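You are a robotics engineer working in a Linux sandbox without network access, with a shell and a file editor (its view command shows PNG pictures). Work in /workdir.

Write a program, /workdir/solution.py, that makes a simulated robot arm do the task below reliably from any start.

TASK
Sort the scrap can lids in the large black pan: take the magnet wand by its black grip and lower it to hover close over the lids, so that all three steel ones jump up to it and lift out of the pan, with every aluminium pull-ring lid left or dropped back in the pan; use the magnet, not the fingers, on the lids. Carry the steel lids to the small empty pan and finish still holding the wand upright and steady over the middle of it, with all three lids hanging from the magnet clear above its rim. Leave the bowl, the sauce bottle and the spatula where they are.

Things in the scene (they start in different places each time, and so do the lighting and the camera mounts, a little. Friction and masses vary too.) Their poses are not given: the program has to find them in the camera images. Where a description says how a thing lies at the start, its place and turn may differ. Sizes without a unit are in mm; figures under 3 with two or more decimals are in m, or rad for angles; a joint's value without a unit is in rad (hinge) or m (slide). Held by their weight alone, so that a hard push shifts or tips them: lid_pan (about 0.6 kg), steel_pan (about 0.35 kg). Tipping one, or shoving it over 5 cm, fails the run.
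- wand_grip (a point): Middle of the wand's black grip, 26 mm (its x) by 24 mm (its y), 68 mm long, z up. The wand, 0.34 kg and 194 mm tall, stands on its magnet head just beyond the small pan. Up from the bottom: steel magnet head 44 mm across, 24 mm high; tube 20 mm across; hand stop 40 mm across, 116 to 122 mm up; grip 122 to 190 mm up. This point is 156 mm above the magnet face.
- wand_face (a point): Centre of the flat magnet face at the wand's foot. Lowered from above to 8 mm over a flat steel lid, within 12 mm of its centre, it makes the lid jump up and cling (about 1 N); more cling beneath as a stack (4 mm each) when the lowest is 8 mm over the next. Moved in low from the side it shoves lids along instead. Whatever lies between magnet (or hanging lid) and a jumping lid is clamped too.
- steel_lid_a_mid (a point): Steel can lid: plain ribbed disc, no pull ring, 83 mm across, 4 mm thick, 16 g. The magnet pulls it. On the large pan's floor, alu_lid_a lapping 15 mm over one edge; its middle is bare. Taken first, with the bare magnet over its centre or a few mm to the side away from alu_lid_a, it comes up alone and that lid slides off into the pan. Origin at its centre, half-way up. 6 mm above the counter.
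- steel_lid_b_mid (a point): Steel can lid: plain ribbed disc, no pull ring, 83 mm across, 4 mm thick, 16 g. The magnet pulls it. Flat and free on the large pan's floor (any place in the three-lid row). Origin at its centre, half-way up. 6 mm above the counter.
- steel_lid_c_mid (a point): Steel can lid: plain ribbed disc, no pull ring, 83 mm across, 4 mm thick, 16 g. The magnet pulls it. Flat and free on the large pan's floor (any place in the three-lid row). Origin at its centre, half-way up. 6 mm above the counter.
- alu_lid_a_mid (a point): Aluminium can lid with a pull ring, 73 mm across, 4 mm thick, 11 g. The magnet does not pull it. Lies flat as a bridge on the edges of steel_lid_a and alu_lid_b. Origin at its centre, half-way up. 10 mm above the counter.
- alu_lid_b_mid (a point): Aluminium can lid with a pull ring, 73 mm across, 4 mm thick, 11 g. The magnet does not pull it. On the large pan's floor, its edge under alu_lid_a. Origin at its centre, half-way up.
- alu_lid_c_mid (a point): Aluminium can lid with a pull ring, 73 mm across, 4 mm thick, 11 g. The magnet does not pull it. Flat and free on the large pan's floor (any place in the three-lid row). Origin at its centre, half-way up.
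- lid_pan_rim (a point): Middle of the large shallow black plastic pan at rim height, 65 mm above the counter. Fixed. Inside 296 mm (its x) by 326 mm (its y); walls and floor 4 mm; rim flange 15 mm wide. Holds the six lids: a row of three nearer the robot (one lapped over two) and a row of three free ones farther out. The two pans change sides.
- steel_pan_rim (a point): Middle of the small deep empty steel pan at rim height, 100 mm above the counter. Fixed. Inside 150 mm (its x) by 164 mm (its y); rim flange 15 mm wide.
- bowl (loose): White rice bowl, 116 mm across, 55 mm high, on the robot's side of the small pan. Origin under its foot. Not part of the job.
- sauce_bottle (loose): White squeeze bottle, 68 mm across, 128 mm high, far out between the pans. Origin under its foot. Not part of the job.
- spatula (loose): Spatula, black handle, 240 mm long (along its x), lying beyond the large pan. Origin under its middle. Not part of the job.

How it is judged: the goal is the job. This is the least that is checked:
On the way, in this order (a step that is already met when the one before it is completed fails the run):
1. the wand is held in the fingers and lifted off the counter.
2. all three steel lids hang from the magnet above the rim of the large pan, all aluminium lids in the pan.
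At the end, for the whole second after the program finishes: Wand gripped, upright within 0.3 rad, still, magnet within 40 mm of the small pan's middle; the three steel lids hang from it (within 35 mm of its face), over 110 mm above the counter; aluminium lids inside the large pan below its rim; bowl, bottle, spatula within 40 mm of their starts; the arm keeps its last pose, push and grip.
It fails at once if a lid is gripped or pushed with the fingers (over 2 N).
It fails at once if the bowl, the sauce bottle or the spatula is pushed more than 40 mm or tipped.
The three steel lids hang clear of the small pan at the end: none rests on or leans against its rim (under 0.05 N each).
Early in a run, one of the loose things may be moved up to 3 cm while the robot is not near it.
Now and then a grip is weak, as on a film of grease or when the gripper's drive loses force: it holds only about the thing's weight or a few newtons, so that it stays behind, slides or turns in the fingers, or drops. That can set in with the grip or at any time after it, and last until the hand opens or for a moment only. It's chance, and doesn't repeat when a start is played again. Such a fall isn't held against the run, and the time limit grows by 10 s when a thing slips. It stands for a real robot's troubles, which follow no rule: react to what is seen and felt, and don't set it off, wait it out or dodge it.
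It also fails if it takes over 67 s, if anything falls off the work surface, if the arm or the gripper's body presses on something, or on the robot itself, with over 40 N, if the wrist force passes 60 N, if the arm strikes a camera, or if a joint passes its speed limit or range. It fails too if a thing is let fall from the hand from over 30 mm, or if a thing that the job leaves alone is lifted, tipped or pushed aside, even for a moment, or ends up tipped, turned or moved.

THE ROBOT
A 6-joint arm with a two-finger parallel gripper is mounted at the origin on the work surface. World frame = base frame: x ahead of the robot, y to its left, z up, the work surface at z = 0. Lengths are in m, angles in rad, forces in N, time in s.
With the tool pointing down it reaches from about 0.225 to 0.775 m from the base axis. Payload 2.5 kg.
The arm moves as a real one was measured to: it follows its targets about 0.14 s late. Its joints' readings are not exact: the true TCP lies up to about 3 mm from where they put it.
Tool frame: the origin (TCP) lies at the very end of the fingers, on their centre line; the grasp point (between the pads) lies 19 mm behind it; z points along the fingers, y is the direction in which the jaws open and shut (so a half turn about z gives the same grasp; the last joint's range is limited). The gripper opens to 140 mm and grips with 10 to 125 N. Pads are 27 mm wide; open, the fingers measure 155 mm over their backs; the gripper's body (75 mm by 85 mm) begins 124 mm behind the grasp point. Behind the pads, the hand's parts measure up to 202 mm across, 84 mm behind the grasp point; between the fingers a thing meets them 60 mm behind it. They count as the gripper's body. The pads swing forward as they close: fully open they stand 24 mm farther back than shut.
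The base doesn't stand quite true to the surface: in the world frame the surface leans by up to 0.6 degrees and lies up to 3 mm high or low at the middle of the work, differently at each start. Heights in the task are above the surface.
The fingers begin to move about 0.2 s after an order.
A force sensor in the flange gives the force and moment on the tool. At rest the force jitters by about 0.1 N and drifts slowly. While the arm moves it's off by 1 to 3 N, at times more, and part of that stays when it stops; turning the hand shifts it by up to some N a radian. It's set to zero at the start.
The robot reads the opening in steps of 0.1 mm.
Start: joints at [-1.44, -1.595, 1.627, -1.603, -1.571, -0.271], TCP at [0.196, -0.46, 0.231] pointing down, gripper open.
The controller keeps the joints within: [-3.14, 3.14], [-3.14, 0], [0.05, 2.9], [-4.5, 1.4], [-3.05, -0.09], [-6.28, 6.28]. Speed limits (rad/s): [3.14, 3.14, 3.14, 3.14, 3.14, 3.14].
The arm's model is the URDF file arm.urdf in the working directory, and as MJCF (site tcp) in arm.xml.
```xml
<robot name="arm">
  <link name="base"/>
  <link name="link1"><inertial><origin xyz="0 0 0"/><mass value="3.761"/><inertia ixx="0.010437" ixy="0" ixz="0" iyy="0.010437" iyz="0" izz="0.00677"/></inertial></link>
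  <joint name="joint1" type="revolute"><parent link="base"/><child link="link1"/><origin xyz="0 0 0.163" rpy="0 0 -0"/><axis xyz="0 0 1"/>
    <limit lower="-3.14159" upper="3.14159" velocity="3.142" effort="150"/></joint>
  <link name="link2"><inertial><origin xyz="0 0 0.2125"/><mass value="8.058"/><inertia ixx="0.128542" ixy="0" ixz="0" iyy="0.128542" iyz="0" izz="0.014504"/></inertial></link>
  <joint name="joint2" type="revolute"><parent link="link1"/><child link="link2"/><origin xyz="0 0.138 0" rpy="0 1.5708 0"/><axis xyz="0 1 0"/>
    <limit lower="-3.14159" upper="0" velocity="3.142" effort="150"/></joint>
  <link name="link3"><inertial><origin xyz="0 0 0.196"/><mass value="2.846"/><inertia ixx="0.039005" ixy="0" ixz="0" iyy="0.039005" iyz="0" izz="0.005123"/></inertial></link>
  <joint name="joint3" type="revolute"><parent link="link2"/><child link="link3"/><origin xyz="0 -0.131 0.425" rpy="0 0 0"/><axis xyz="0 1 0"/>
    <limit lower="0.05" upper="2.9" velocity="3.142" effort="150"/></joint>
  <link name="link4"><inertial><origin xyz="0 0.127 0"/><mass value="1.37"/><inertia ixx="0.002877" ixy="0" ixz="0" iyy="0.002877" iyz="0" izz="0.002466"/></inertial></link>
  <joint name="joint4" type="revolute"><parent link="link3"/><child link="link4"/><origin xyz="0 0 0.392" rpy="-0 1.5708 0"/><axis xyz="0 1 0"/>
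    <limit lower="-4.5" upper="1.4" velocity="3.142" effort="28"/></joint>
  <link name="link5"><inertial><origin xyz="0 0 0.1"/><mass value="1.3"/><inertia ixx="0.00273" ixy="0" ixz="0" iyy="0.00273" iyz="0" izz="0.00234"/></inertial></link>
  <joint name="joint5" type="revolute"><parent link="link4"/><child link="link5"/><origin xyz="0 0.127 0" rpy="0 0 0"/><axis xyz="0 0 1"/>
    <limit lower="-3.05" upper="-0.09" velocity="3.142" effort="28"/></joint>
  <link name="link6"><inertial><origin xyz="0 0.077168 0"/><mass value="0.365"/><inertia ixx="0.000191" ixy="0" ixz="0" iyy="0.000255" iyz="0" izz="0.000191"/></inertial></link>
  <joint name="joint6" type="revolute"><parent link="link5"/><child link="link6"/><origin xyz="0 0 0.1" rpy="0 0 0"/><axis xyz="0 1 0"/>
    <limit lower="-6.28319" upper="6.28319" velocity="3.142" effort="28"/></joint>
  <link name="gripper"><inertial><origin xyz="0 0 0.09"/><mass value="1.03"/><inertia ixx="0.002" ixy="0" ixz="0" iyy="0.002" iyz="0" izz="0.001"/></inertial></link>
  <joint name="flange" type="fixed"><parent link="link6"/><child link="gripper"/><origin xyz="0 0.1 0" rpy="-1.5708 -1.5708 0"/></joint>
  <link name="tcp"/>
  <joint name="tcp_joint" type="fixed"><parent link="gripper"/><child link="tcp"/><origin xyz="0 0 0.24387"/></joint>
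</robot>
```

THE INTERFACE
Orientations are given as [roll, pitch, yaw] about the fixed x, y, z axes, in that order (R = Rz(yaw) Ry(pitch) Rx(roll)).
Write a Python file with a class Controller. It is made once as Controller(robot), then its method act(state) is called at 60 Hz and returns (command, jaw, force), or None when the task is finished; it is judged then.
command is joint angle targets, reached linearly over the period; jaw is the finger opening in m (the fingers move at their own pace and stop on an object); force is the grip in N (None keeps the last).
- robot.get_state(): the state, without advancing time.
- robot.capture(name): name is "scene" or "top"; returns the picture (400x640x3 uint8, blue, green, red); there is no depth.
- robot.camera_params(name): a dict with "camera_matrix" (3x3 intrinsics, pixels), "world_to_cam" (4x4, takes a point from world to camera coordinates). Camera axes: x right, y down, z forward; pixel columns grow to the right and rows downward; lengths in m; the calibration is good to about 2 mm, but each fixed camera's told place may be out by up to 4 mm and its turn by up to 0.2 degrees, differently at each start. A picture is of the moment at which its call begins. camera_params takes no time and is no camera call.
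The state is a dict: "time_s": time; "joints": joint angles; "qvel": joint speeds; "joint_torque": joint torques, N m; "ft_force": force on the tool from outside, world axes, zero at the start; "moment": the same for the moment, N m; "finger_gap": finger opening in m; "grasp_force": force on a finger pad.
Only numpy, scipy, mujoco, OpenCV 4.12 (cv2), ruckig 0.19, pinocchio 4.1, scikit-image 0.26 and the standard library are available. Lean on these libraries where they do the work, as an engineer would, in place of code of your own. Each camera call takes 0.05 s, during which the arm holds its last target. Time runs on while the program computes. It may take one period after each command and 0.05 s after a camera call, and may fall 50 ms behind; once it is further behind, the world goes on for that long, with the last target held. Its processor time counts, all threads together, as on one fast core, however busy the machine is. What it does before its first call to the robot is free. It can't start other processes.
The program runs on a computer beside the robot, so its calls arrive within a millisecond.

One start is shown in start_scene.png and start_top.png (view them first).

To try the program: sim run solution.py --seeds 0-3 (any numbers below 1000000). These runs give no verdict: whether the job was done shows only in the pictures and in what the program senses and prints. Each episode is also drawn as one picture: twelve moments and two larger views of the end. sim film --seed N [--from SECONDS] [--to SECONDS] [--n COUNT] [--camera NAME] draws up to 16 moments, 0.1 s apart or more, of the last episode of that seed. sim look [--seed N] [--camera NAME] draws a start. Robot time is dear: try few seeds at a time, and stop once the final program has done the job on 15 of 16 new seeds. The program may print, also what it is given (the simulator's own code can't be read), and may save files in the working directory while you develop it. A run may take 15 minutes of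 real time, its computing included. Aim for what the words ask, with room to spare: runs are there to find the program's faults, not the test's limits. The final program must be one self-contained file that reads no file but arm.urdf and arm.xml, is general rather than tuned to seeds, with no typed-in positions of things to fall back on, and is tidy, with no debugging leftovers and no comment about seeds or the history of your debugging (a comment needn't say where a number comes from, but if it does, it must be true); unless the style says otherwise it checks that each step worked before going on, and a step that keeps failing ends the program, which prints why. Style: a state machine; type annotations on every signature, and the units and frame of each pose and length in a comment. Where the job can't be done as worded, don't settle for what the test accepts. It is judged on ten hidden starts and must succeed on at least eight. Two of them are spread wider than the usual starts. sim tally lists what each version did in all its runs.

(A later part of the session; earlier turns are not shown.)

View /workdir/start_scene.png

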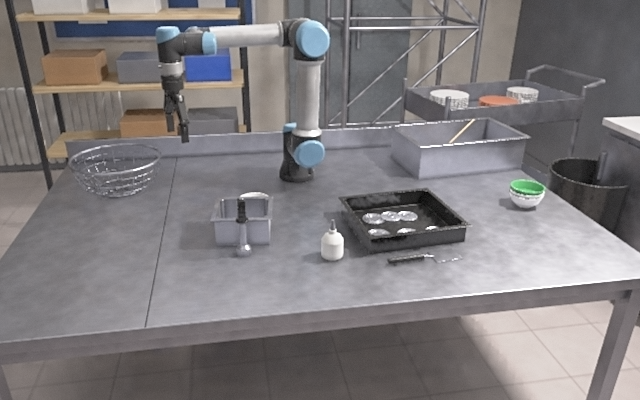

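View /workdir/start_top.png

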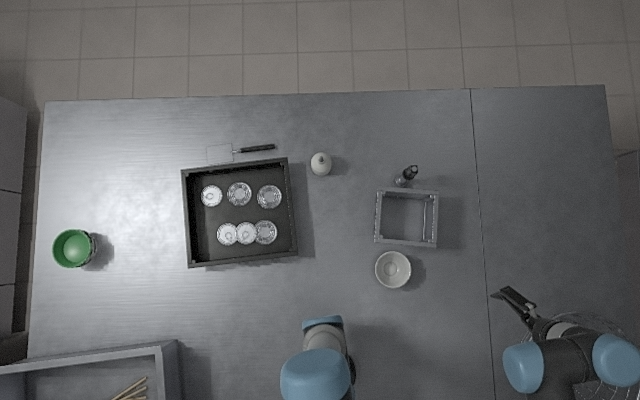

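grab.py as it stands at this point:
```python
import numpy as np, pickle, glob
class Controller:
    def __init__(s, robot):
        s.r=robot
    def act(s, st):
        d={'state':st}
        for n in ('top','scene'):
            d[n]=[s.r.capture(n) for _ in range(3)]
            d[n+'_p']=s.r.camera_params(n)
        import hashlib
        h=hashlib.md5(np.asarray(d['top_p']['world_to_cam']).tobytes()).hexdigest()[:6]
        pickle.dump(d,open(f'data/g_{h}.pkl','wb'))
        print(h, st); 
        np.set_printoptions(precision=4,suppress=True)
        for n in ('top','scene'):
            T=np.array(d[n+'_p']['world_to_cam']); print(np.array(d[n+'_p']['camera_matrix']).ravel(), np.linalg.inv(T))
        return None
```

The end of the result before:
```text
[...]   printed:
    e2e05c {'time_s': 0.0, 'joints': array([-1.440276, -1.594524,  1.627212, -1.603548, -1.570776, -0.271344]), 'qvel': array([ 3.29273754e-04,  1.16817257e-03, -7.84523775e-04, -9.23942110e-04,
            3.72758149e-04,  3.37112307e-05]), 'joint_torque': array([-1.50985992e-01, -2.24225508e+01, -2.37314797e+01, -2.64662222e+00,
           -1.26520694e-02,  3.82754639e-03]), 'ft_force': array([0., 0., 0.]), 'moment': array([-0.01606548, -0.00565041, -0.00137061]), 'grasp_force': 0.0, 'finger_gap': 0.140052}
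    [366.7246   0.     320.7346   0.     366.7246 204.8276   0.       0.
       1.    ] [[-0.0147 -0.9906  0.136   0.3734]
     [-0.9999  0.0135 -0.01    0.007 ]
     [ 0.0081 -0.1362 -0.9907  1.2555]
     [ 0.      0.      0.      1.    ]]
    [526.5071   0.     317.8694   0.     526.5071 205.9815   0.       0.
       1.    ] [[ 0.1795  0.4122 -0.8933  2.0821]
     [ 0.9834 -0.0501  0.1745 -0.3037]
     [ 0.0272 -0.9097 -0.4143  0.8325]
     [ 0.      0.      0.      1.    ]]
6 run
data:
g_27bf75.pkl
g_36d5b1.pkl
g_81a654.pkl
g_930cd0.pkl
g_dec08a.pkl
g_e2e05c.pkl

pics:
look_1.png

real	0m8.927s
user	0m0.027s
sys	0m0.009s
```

```bash
cd /workdir; for p in 36d5b1:0 930cd0:1 81a654:2 dec08a:3 27bf75:4 e2e05c:5; do mv data/g_${p%:*}.pkl data/s${p#*:}.pkl; done
cat > v1.py <<'E'
import pickle,cv2,numpy as np
T=[];S=[]
for i in range(6):
    d=pickle.load(open(f'data/s{i}.pkl','rb'))
    t=np.mean(d['top'],0); s=np.mean(d['scene'],0)
    print(np.std(d['top'][0].astype(float)-d['top'][1])/1.414,np.std(d['scene'][0].astype(float)-d['scene'][1])/1.414)
    T.append(cv2.resize(t[120:310,160:490].astype(np.uint8),None,fx=3,fy=3,interpolation=cv2.INTER_CUBIC))
    S.append(cv2.resize(s[165:295,170:500].astype(np.uint8),None,fx=3,fy=3,interpolation=cv2.INTER_CUBIC))
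cv2.imwrite('pics/T.png',np.vstack([np.hstack(T[i:i+2]) for i in (0,2,4)]))
cv2.imwrite('pics/S.png',np.vstack([np.hstack(S[i:i+2]) for i in (0,2,4)]))
E
python v1.py
```

View /workdir/pics/T.png

View /workdir/pics/S.png

```text
2.3067386526083427 1.5485692274619574
2.0153260563829645 1.5245163401446
2.283210274622949 1.558487331333067
2.223612726117987 1.4672970863901524
2.1578580932119316 1.5186952677764036
2.131163661230727 1.529741286894163
```

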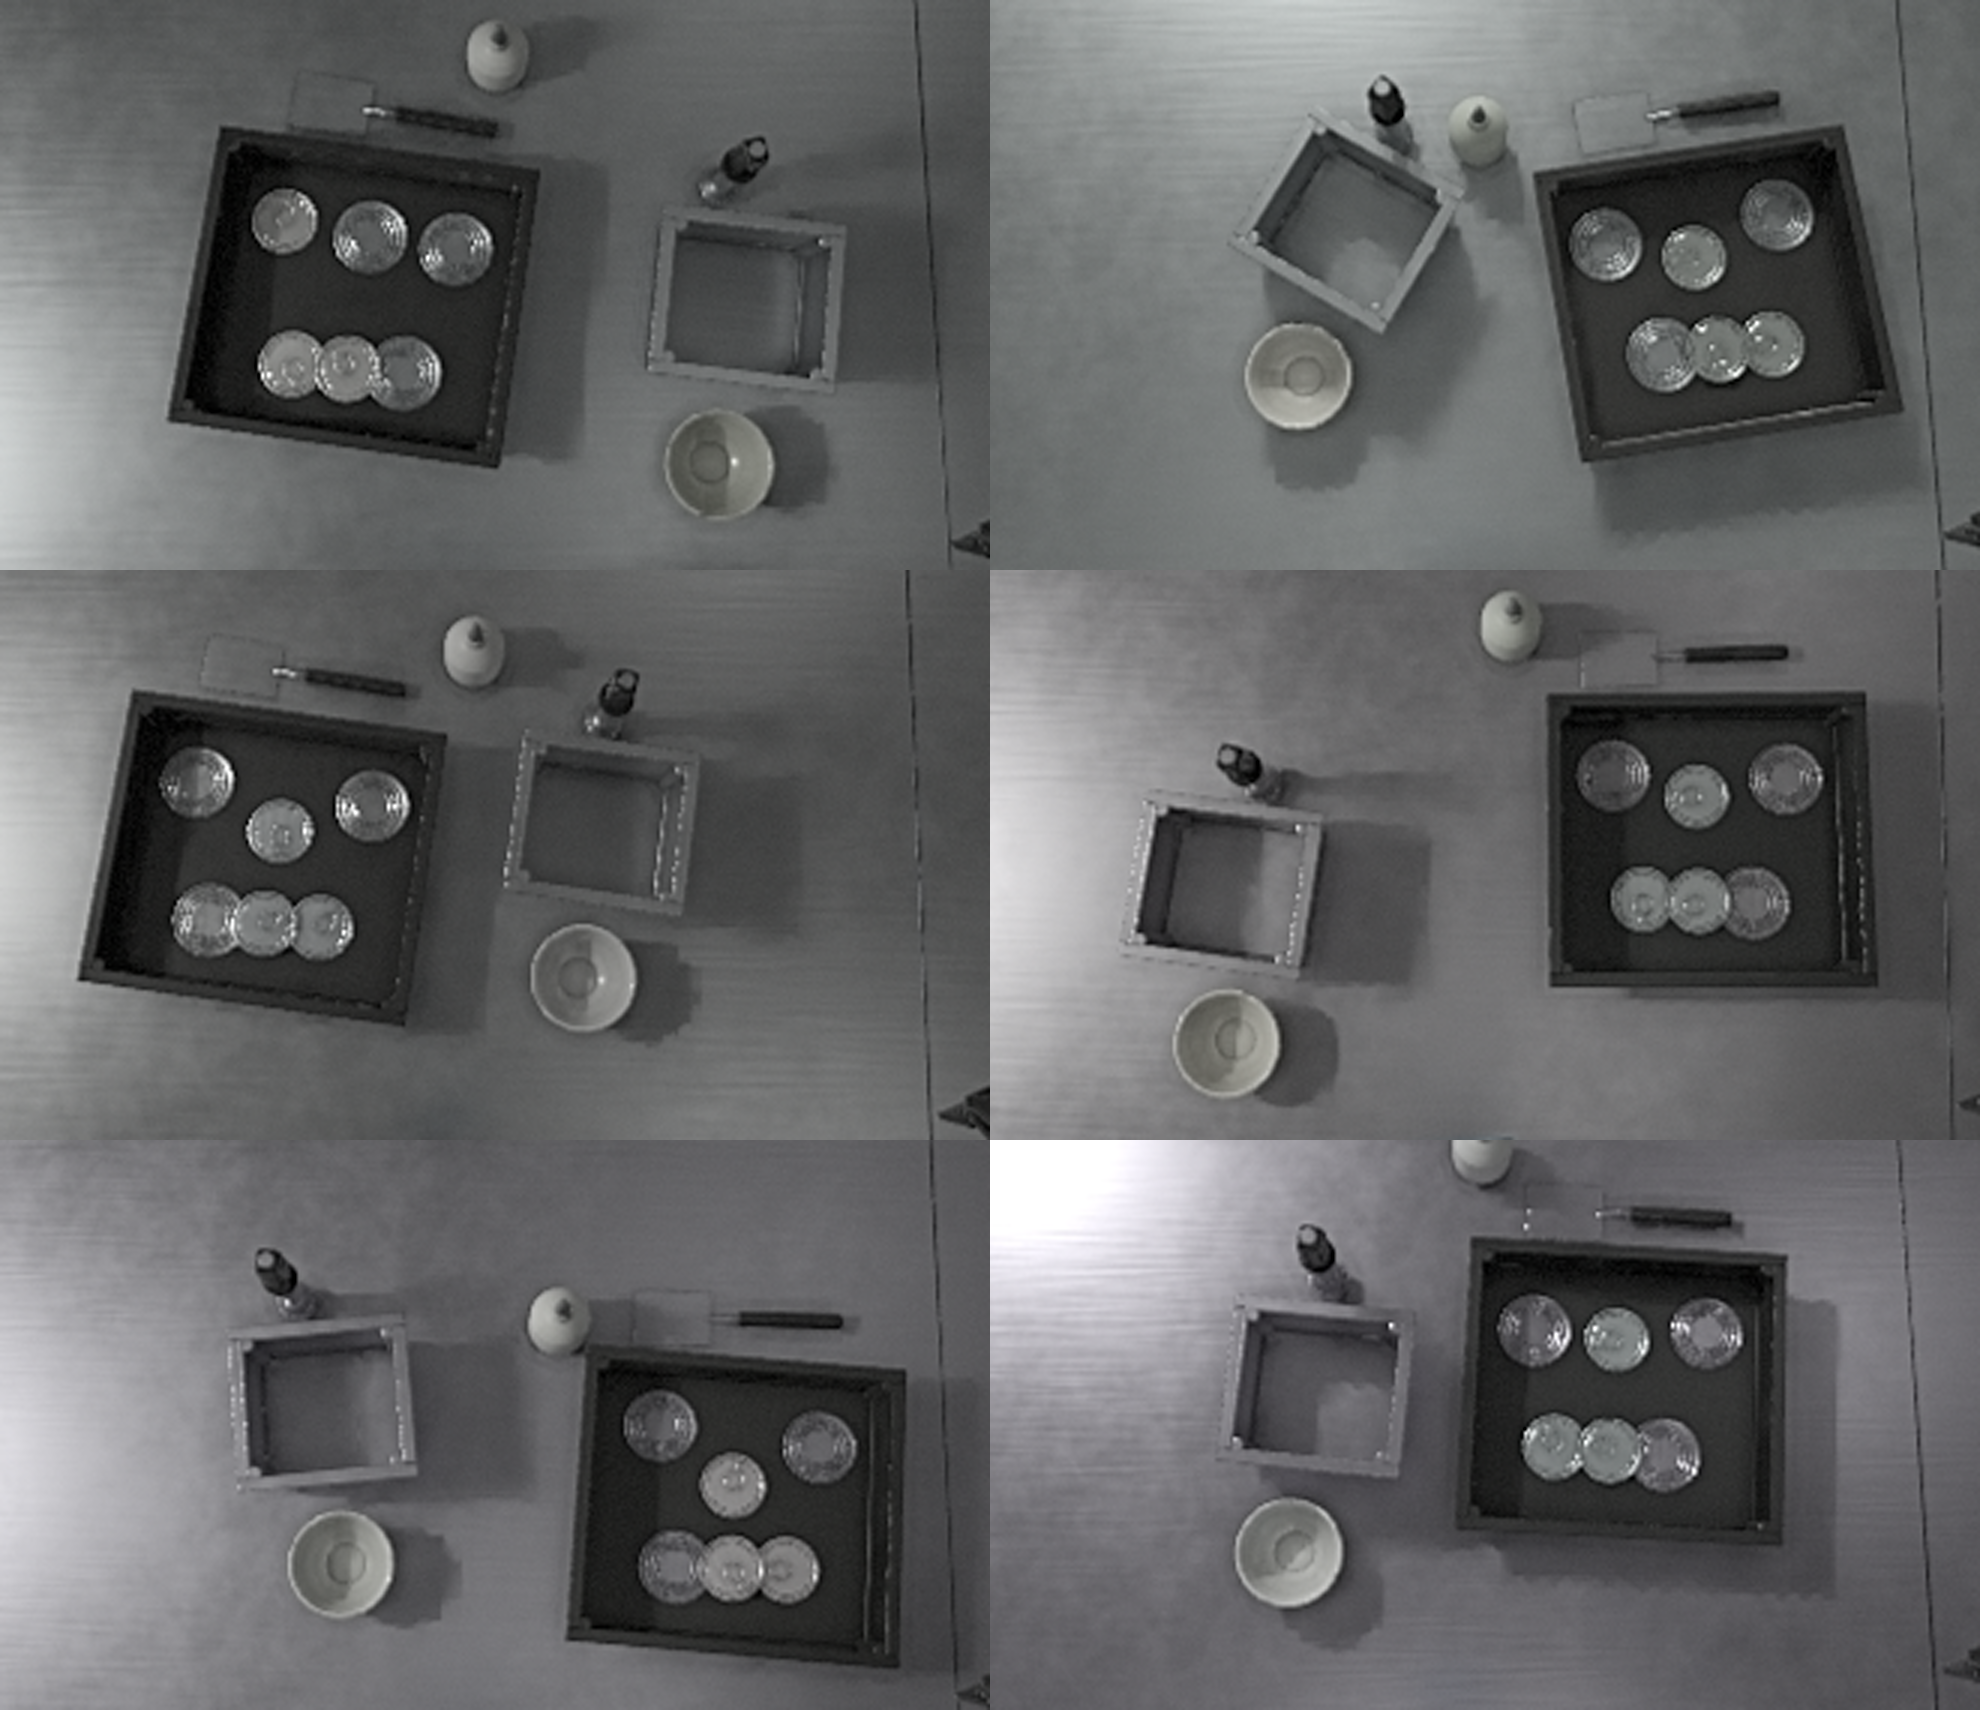

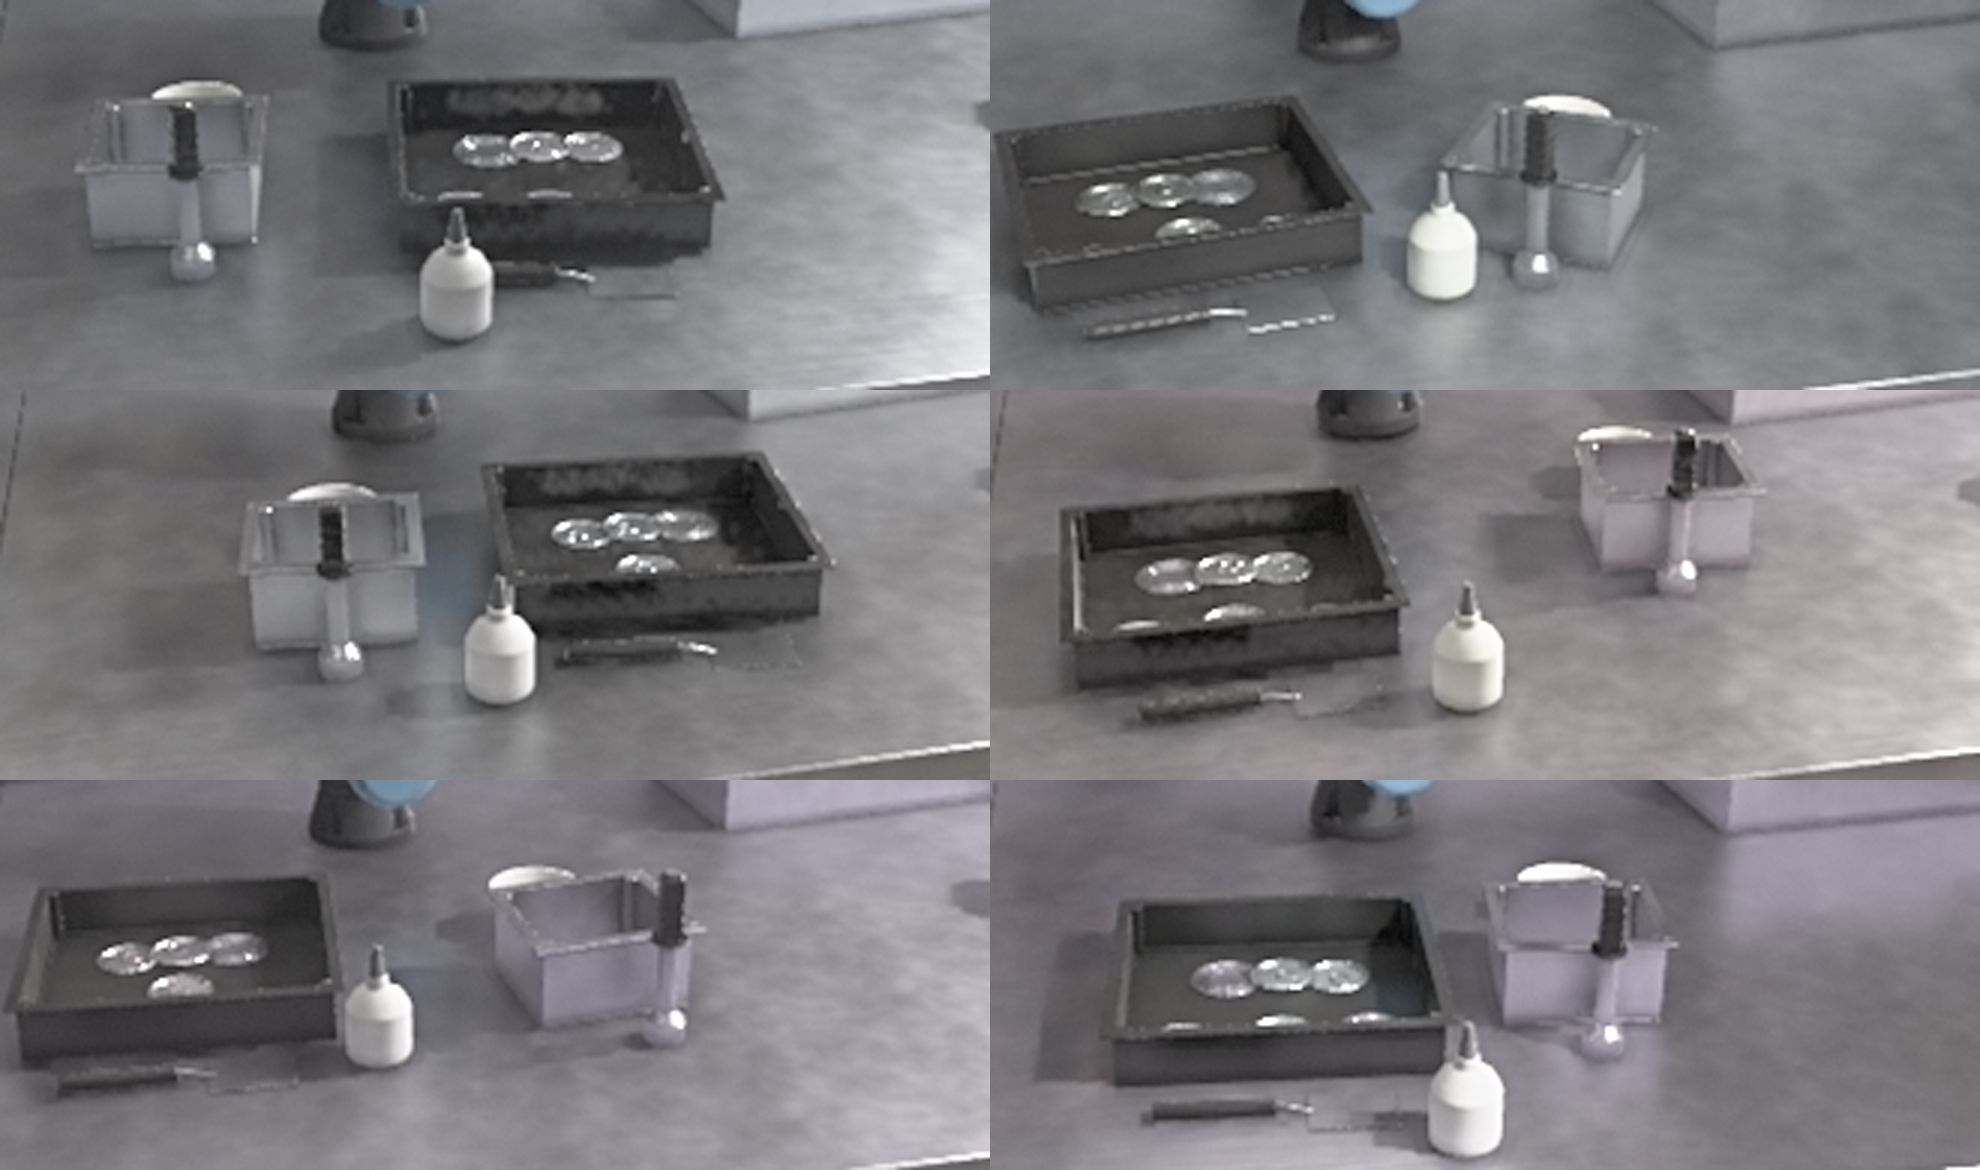

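```bash
cd /workdir; cat > v2.py <<'E'
import pickle,cv2,numpy as np
P=[(404,177),(293,157),(364,165),(242,186),(254,166),(268,160)]
Q=[(232,228),(352,230),(282,232),(401,205),(393,226),(377,232)]
T=[];S=[]
for i in range(6):
    d=pickle.load(open(f'data/s{i}.pkl','rb'))
    t=np.mean(d['top'],0); s=np.mean(d['scene'],0)
    x,y=P[i]; T.append(cv2.resize(np.clip(t[y-20:y+20,x-16:x+16]*1.6,0,255).astype(np.uint8),None,fx=10,fy=10,interpolation=cv2.INTER_NEAREST))
    x,y=Q[i]; S.append(cv2.resize(np.clip(s[y-38:y+38,x-16:x+16]*1.2,0,255).astype(np.uint8),None,fx=10,fy=10,interpolation=cv2.INTER_NEAREST))
cv2.imwrite('pics/W.png',np.vstack([np.hstack(T),np.hstack(S)]))
E
python v2.py; mkdir -p looks; for s in $(seq 10 39); do sim look --seed $s --camera top >/dev/null; mv pics/look_$s.png looks/top_$s.png; done
python - <<'E'
import cv2,numpy as np
I=[cv2.imread(f'looks/top_{s}.png')[90:330,130:530] for s in range(10,40)]
cv2.imwrite('pics/L.png',np.vstack([np.hstack(I[i:i+5]) for i in range(0,30,5)]))
E
```

View /workdir/pics/W.png

View /workdir/pics/L.png

```text
mv: cannot stat 'pics/look_10.png': No such file or directory
mv: cannot stat 'pics/look_11.png': No such file or directory
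mv: cannot stat 'pics/look_12.png': No such file or directory
mv: cannot stat 'pics/look_13.png': No such file or directory
mv: cannot stat 'pics/look_14.png': No such file or directory
mv: cannot stat 'pics/look_15.png': No such file or directory
mv: cannot stat 'pics/look_16.png': No such file or directory
mv: cannot stat 'pics/look_17.png': No such file or directory
mv: cannot stat 'pics/look_18.png': No such file or directory
mv: cannot stat 'pics/look_19.png': No such file or directory
mv: cannot stat 'pics/look_20.png': No such file or directory
mv: cannot stat 'pics/look_21.png': No such file or directory
mv: cannot stat 'pics/look_22.png': No such file or directory
mv: cannot stat 'pics/look_23.png': No such file or directory
mv: cannot stat 'pics/look_24.png': No such file or directory
mv: cannot stat 'pics/look_25.png': No such file or directory
mv: cannot stat 'pics/look_26.png': No such file or directory
mv: cannot stat 'pics/look_27.png': No such file or directory
mv: cannot stat 'pics/look_28.png': No such file or directory
mv: cannot stat 'pics/look_29.png': No such file or directory
mv: cannot stat 'pics/look_30.png': No such file or directory
mv: cannot stat 'pics/look_31.png': No such file or directory
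mv: cannot stat 'pics/look_32.png': No such file or directory
mv: cannot stat 'pics/look_33.png': No such file or directory
mv: cannot stat 'pics/look_34.png': No such file or directory
mv: cannot stat 'pics/look_35.png': No such file or directory
mv: cannot stat 'pics/look_36.png': No such file or directory
mv: cannot stat 'pics/look_37.png': No such file or directory
mv: cannot stat 'pics/look_38.png': No such file or directory
mv: cannot stat 'pics/look_39.png': No such file or directory
[ WARN:0@0.008] global loadsave.cpp:275 findDecoder imread_('looks/top_10.png'): can't open/read file: check file path/integrity
Traceback (most recent call last):
  File "<stdin>", line 2, in <module>
TypeError: 'NoneType' object is not subscriptable
```

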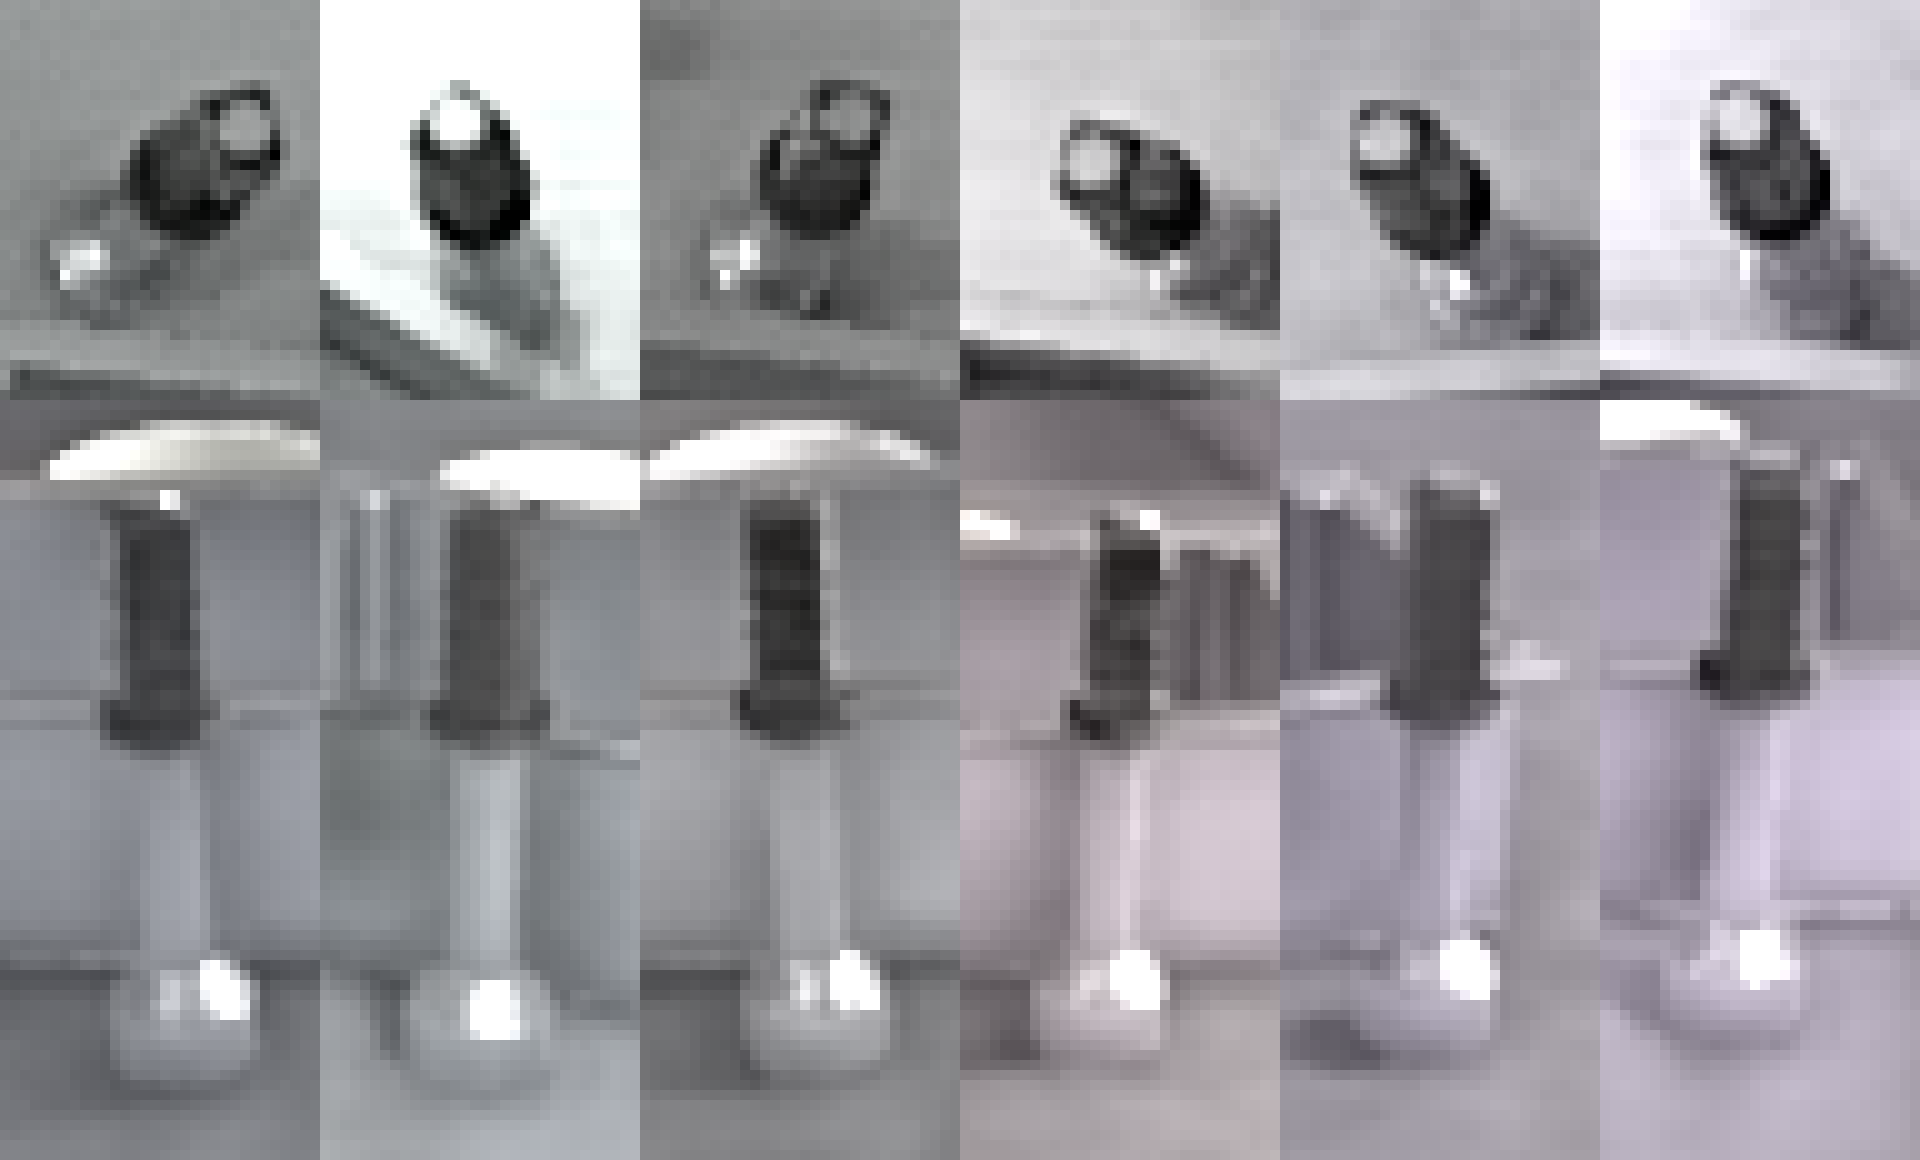

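```text
The path /workdir/pics/L.png does not exist. Please provide a valid path.
```

```bash
cd /workdir; ls pics; sim look --seed 10 --camera top
```

```text
S.png
T.png
W.png
look_1.png
look_10.png
look_11.png
look_12.png
look_13.png
look_14.png
look_15.png
look_16.png
look_17.png
look_18.png
look_19.png
look_2.png
look_20.png
look_21.png
look_22.png
look_23.png
look_24.png
look_25.png
look_26.png
look_27.png
look_28.png
look_29.png
look_3.png
look_30.png
look_31.png
look_4.png
look_5.png
look_6.png
look_7.png
look_8.png
look_9.png
picture: /workdir/pics/look_32.png
```

```bash
cd /workdir; for s in $(seq 10 39); do cp pics/look_$((s-8)).png looks/top_$s.png; done
python - <<'E'
import cv2,numpy as np
I=[cv2.imread(f'looks/top_{s}.png')[90:330,130:530] for s in range(10,40)]
cv2.imwrite('pics/L.png',np.vstack([np.hstack(I[i:i+5]) for i in range(0,30,5)]))
E
```

View /workdir/pics/L.png

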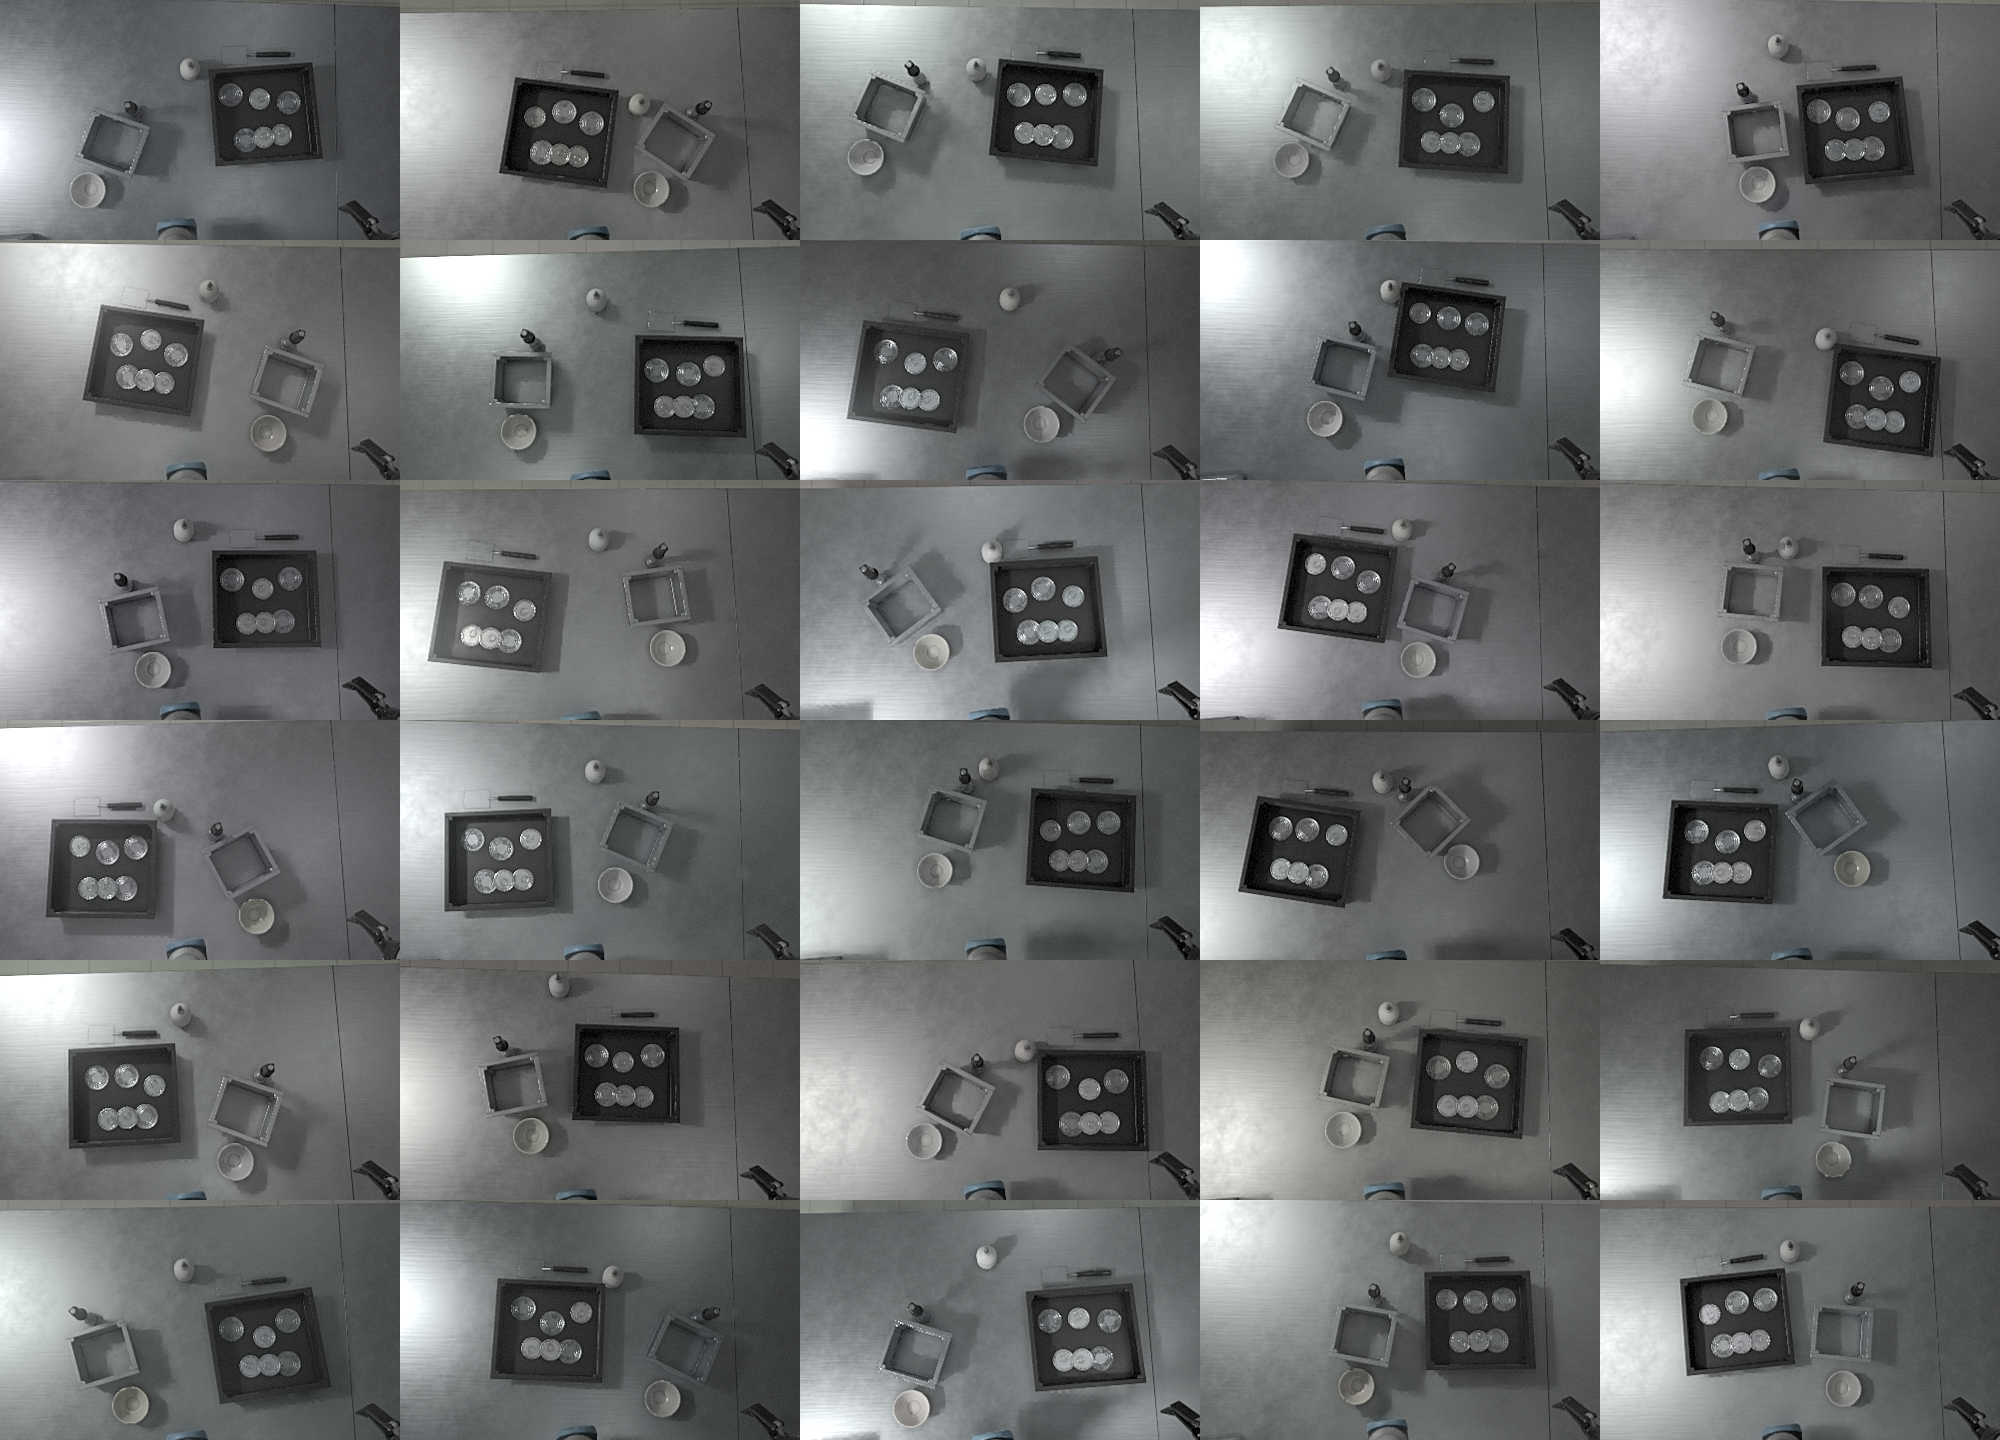

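```bash
cd /workdir; sed -i 's/print(h, st); /print(h)/; /for n in (.top.,.scene.):$/{x;s/^/x/;/xx/{x;d};x}; /T=np.array(d/d' grab.py; cat grab.py | tail -8
for s in 11 17 21 22 25 28 29 36; do sim run grab.py --seeds $s >/dev/null; mv data/g_*.pkl data/s$s.pkl; done; ls data
python - <<'E'
import pickle,cv2,numpy as np
T=[];S=[]
for i in (11,17,21,22,25,28,29,36):
    d=pickle.load(open(f'data/s{i}.pkl','rb'))
    t=np.mean(d['top'],0); s=np.mean(d['scene'],0)
    T.append(np.hstack([cv2.resize(t[120:300,150:490].astype(np.uint8),None,fx=2,fy=2,interpolation=cv2.INTER_CUBIC),cv2.resize(s[140:320,170:500].astype(np.uint8),None,fx=2,fy=2,interpolation=cv2.INTER_CUBIC)]))
cv2.imwrite('pics/T.png',np.vstack(T[:4]));cv2.imwrite('pics/S.png',np.vstack(T[4:]))
E
```

View /workdir/pics/T.png

View /workdir/pics/S.png

```text
            d[n]=[s.r.capture(n) for _ in range(3)]
            d[n+'_p']=s.r.camera_params(n)
        import hashlib
        h=hashlib.md5(np.asarray(d['top_p']['world_to_cam']).tobytes()).hexdigest()[:6]
        pickle.dump(d,open(f'data/g_{h}.pkl','wb'))
        print(h)
        np.set_printoptions(precision=4,suppress=True)
        return None
s0.pkl
s1.pkl
s11.pkl
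s17.pkl
s2.pkl
s21.pkl
s22.pkl
s25.pkl
s28.pkl
s29.pkl
s3.pkl
s36.pkl
s4.pkl
s5.pkl
```

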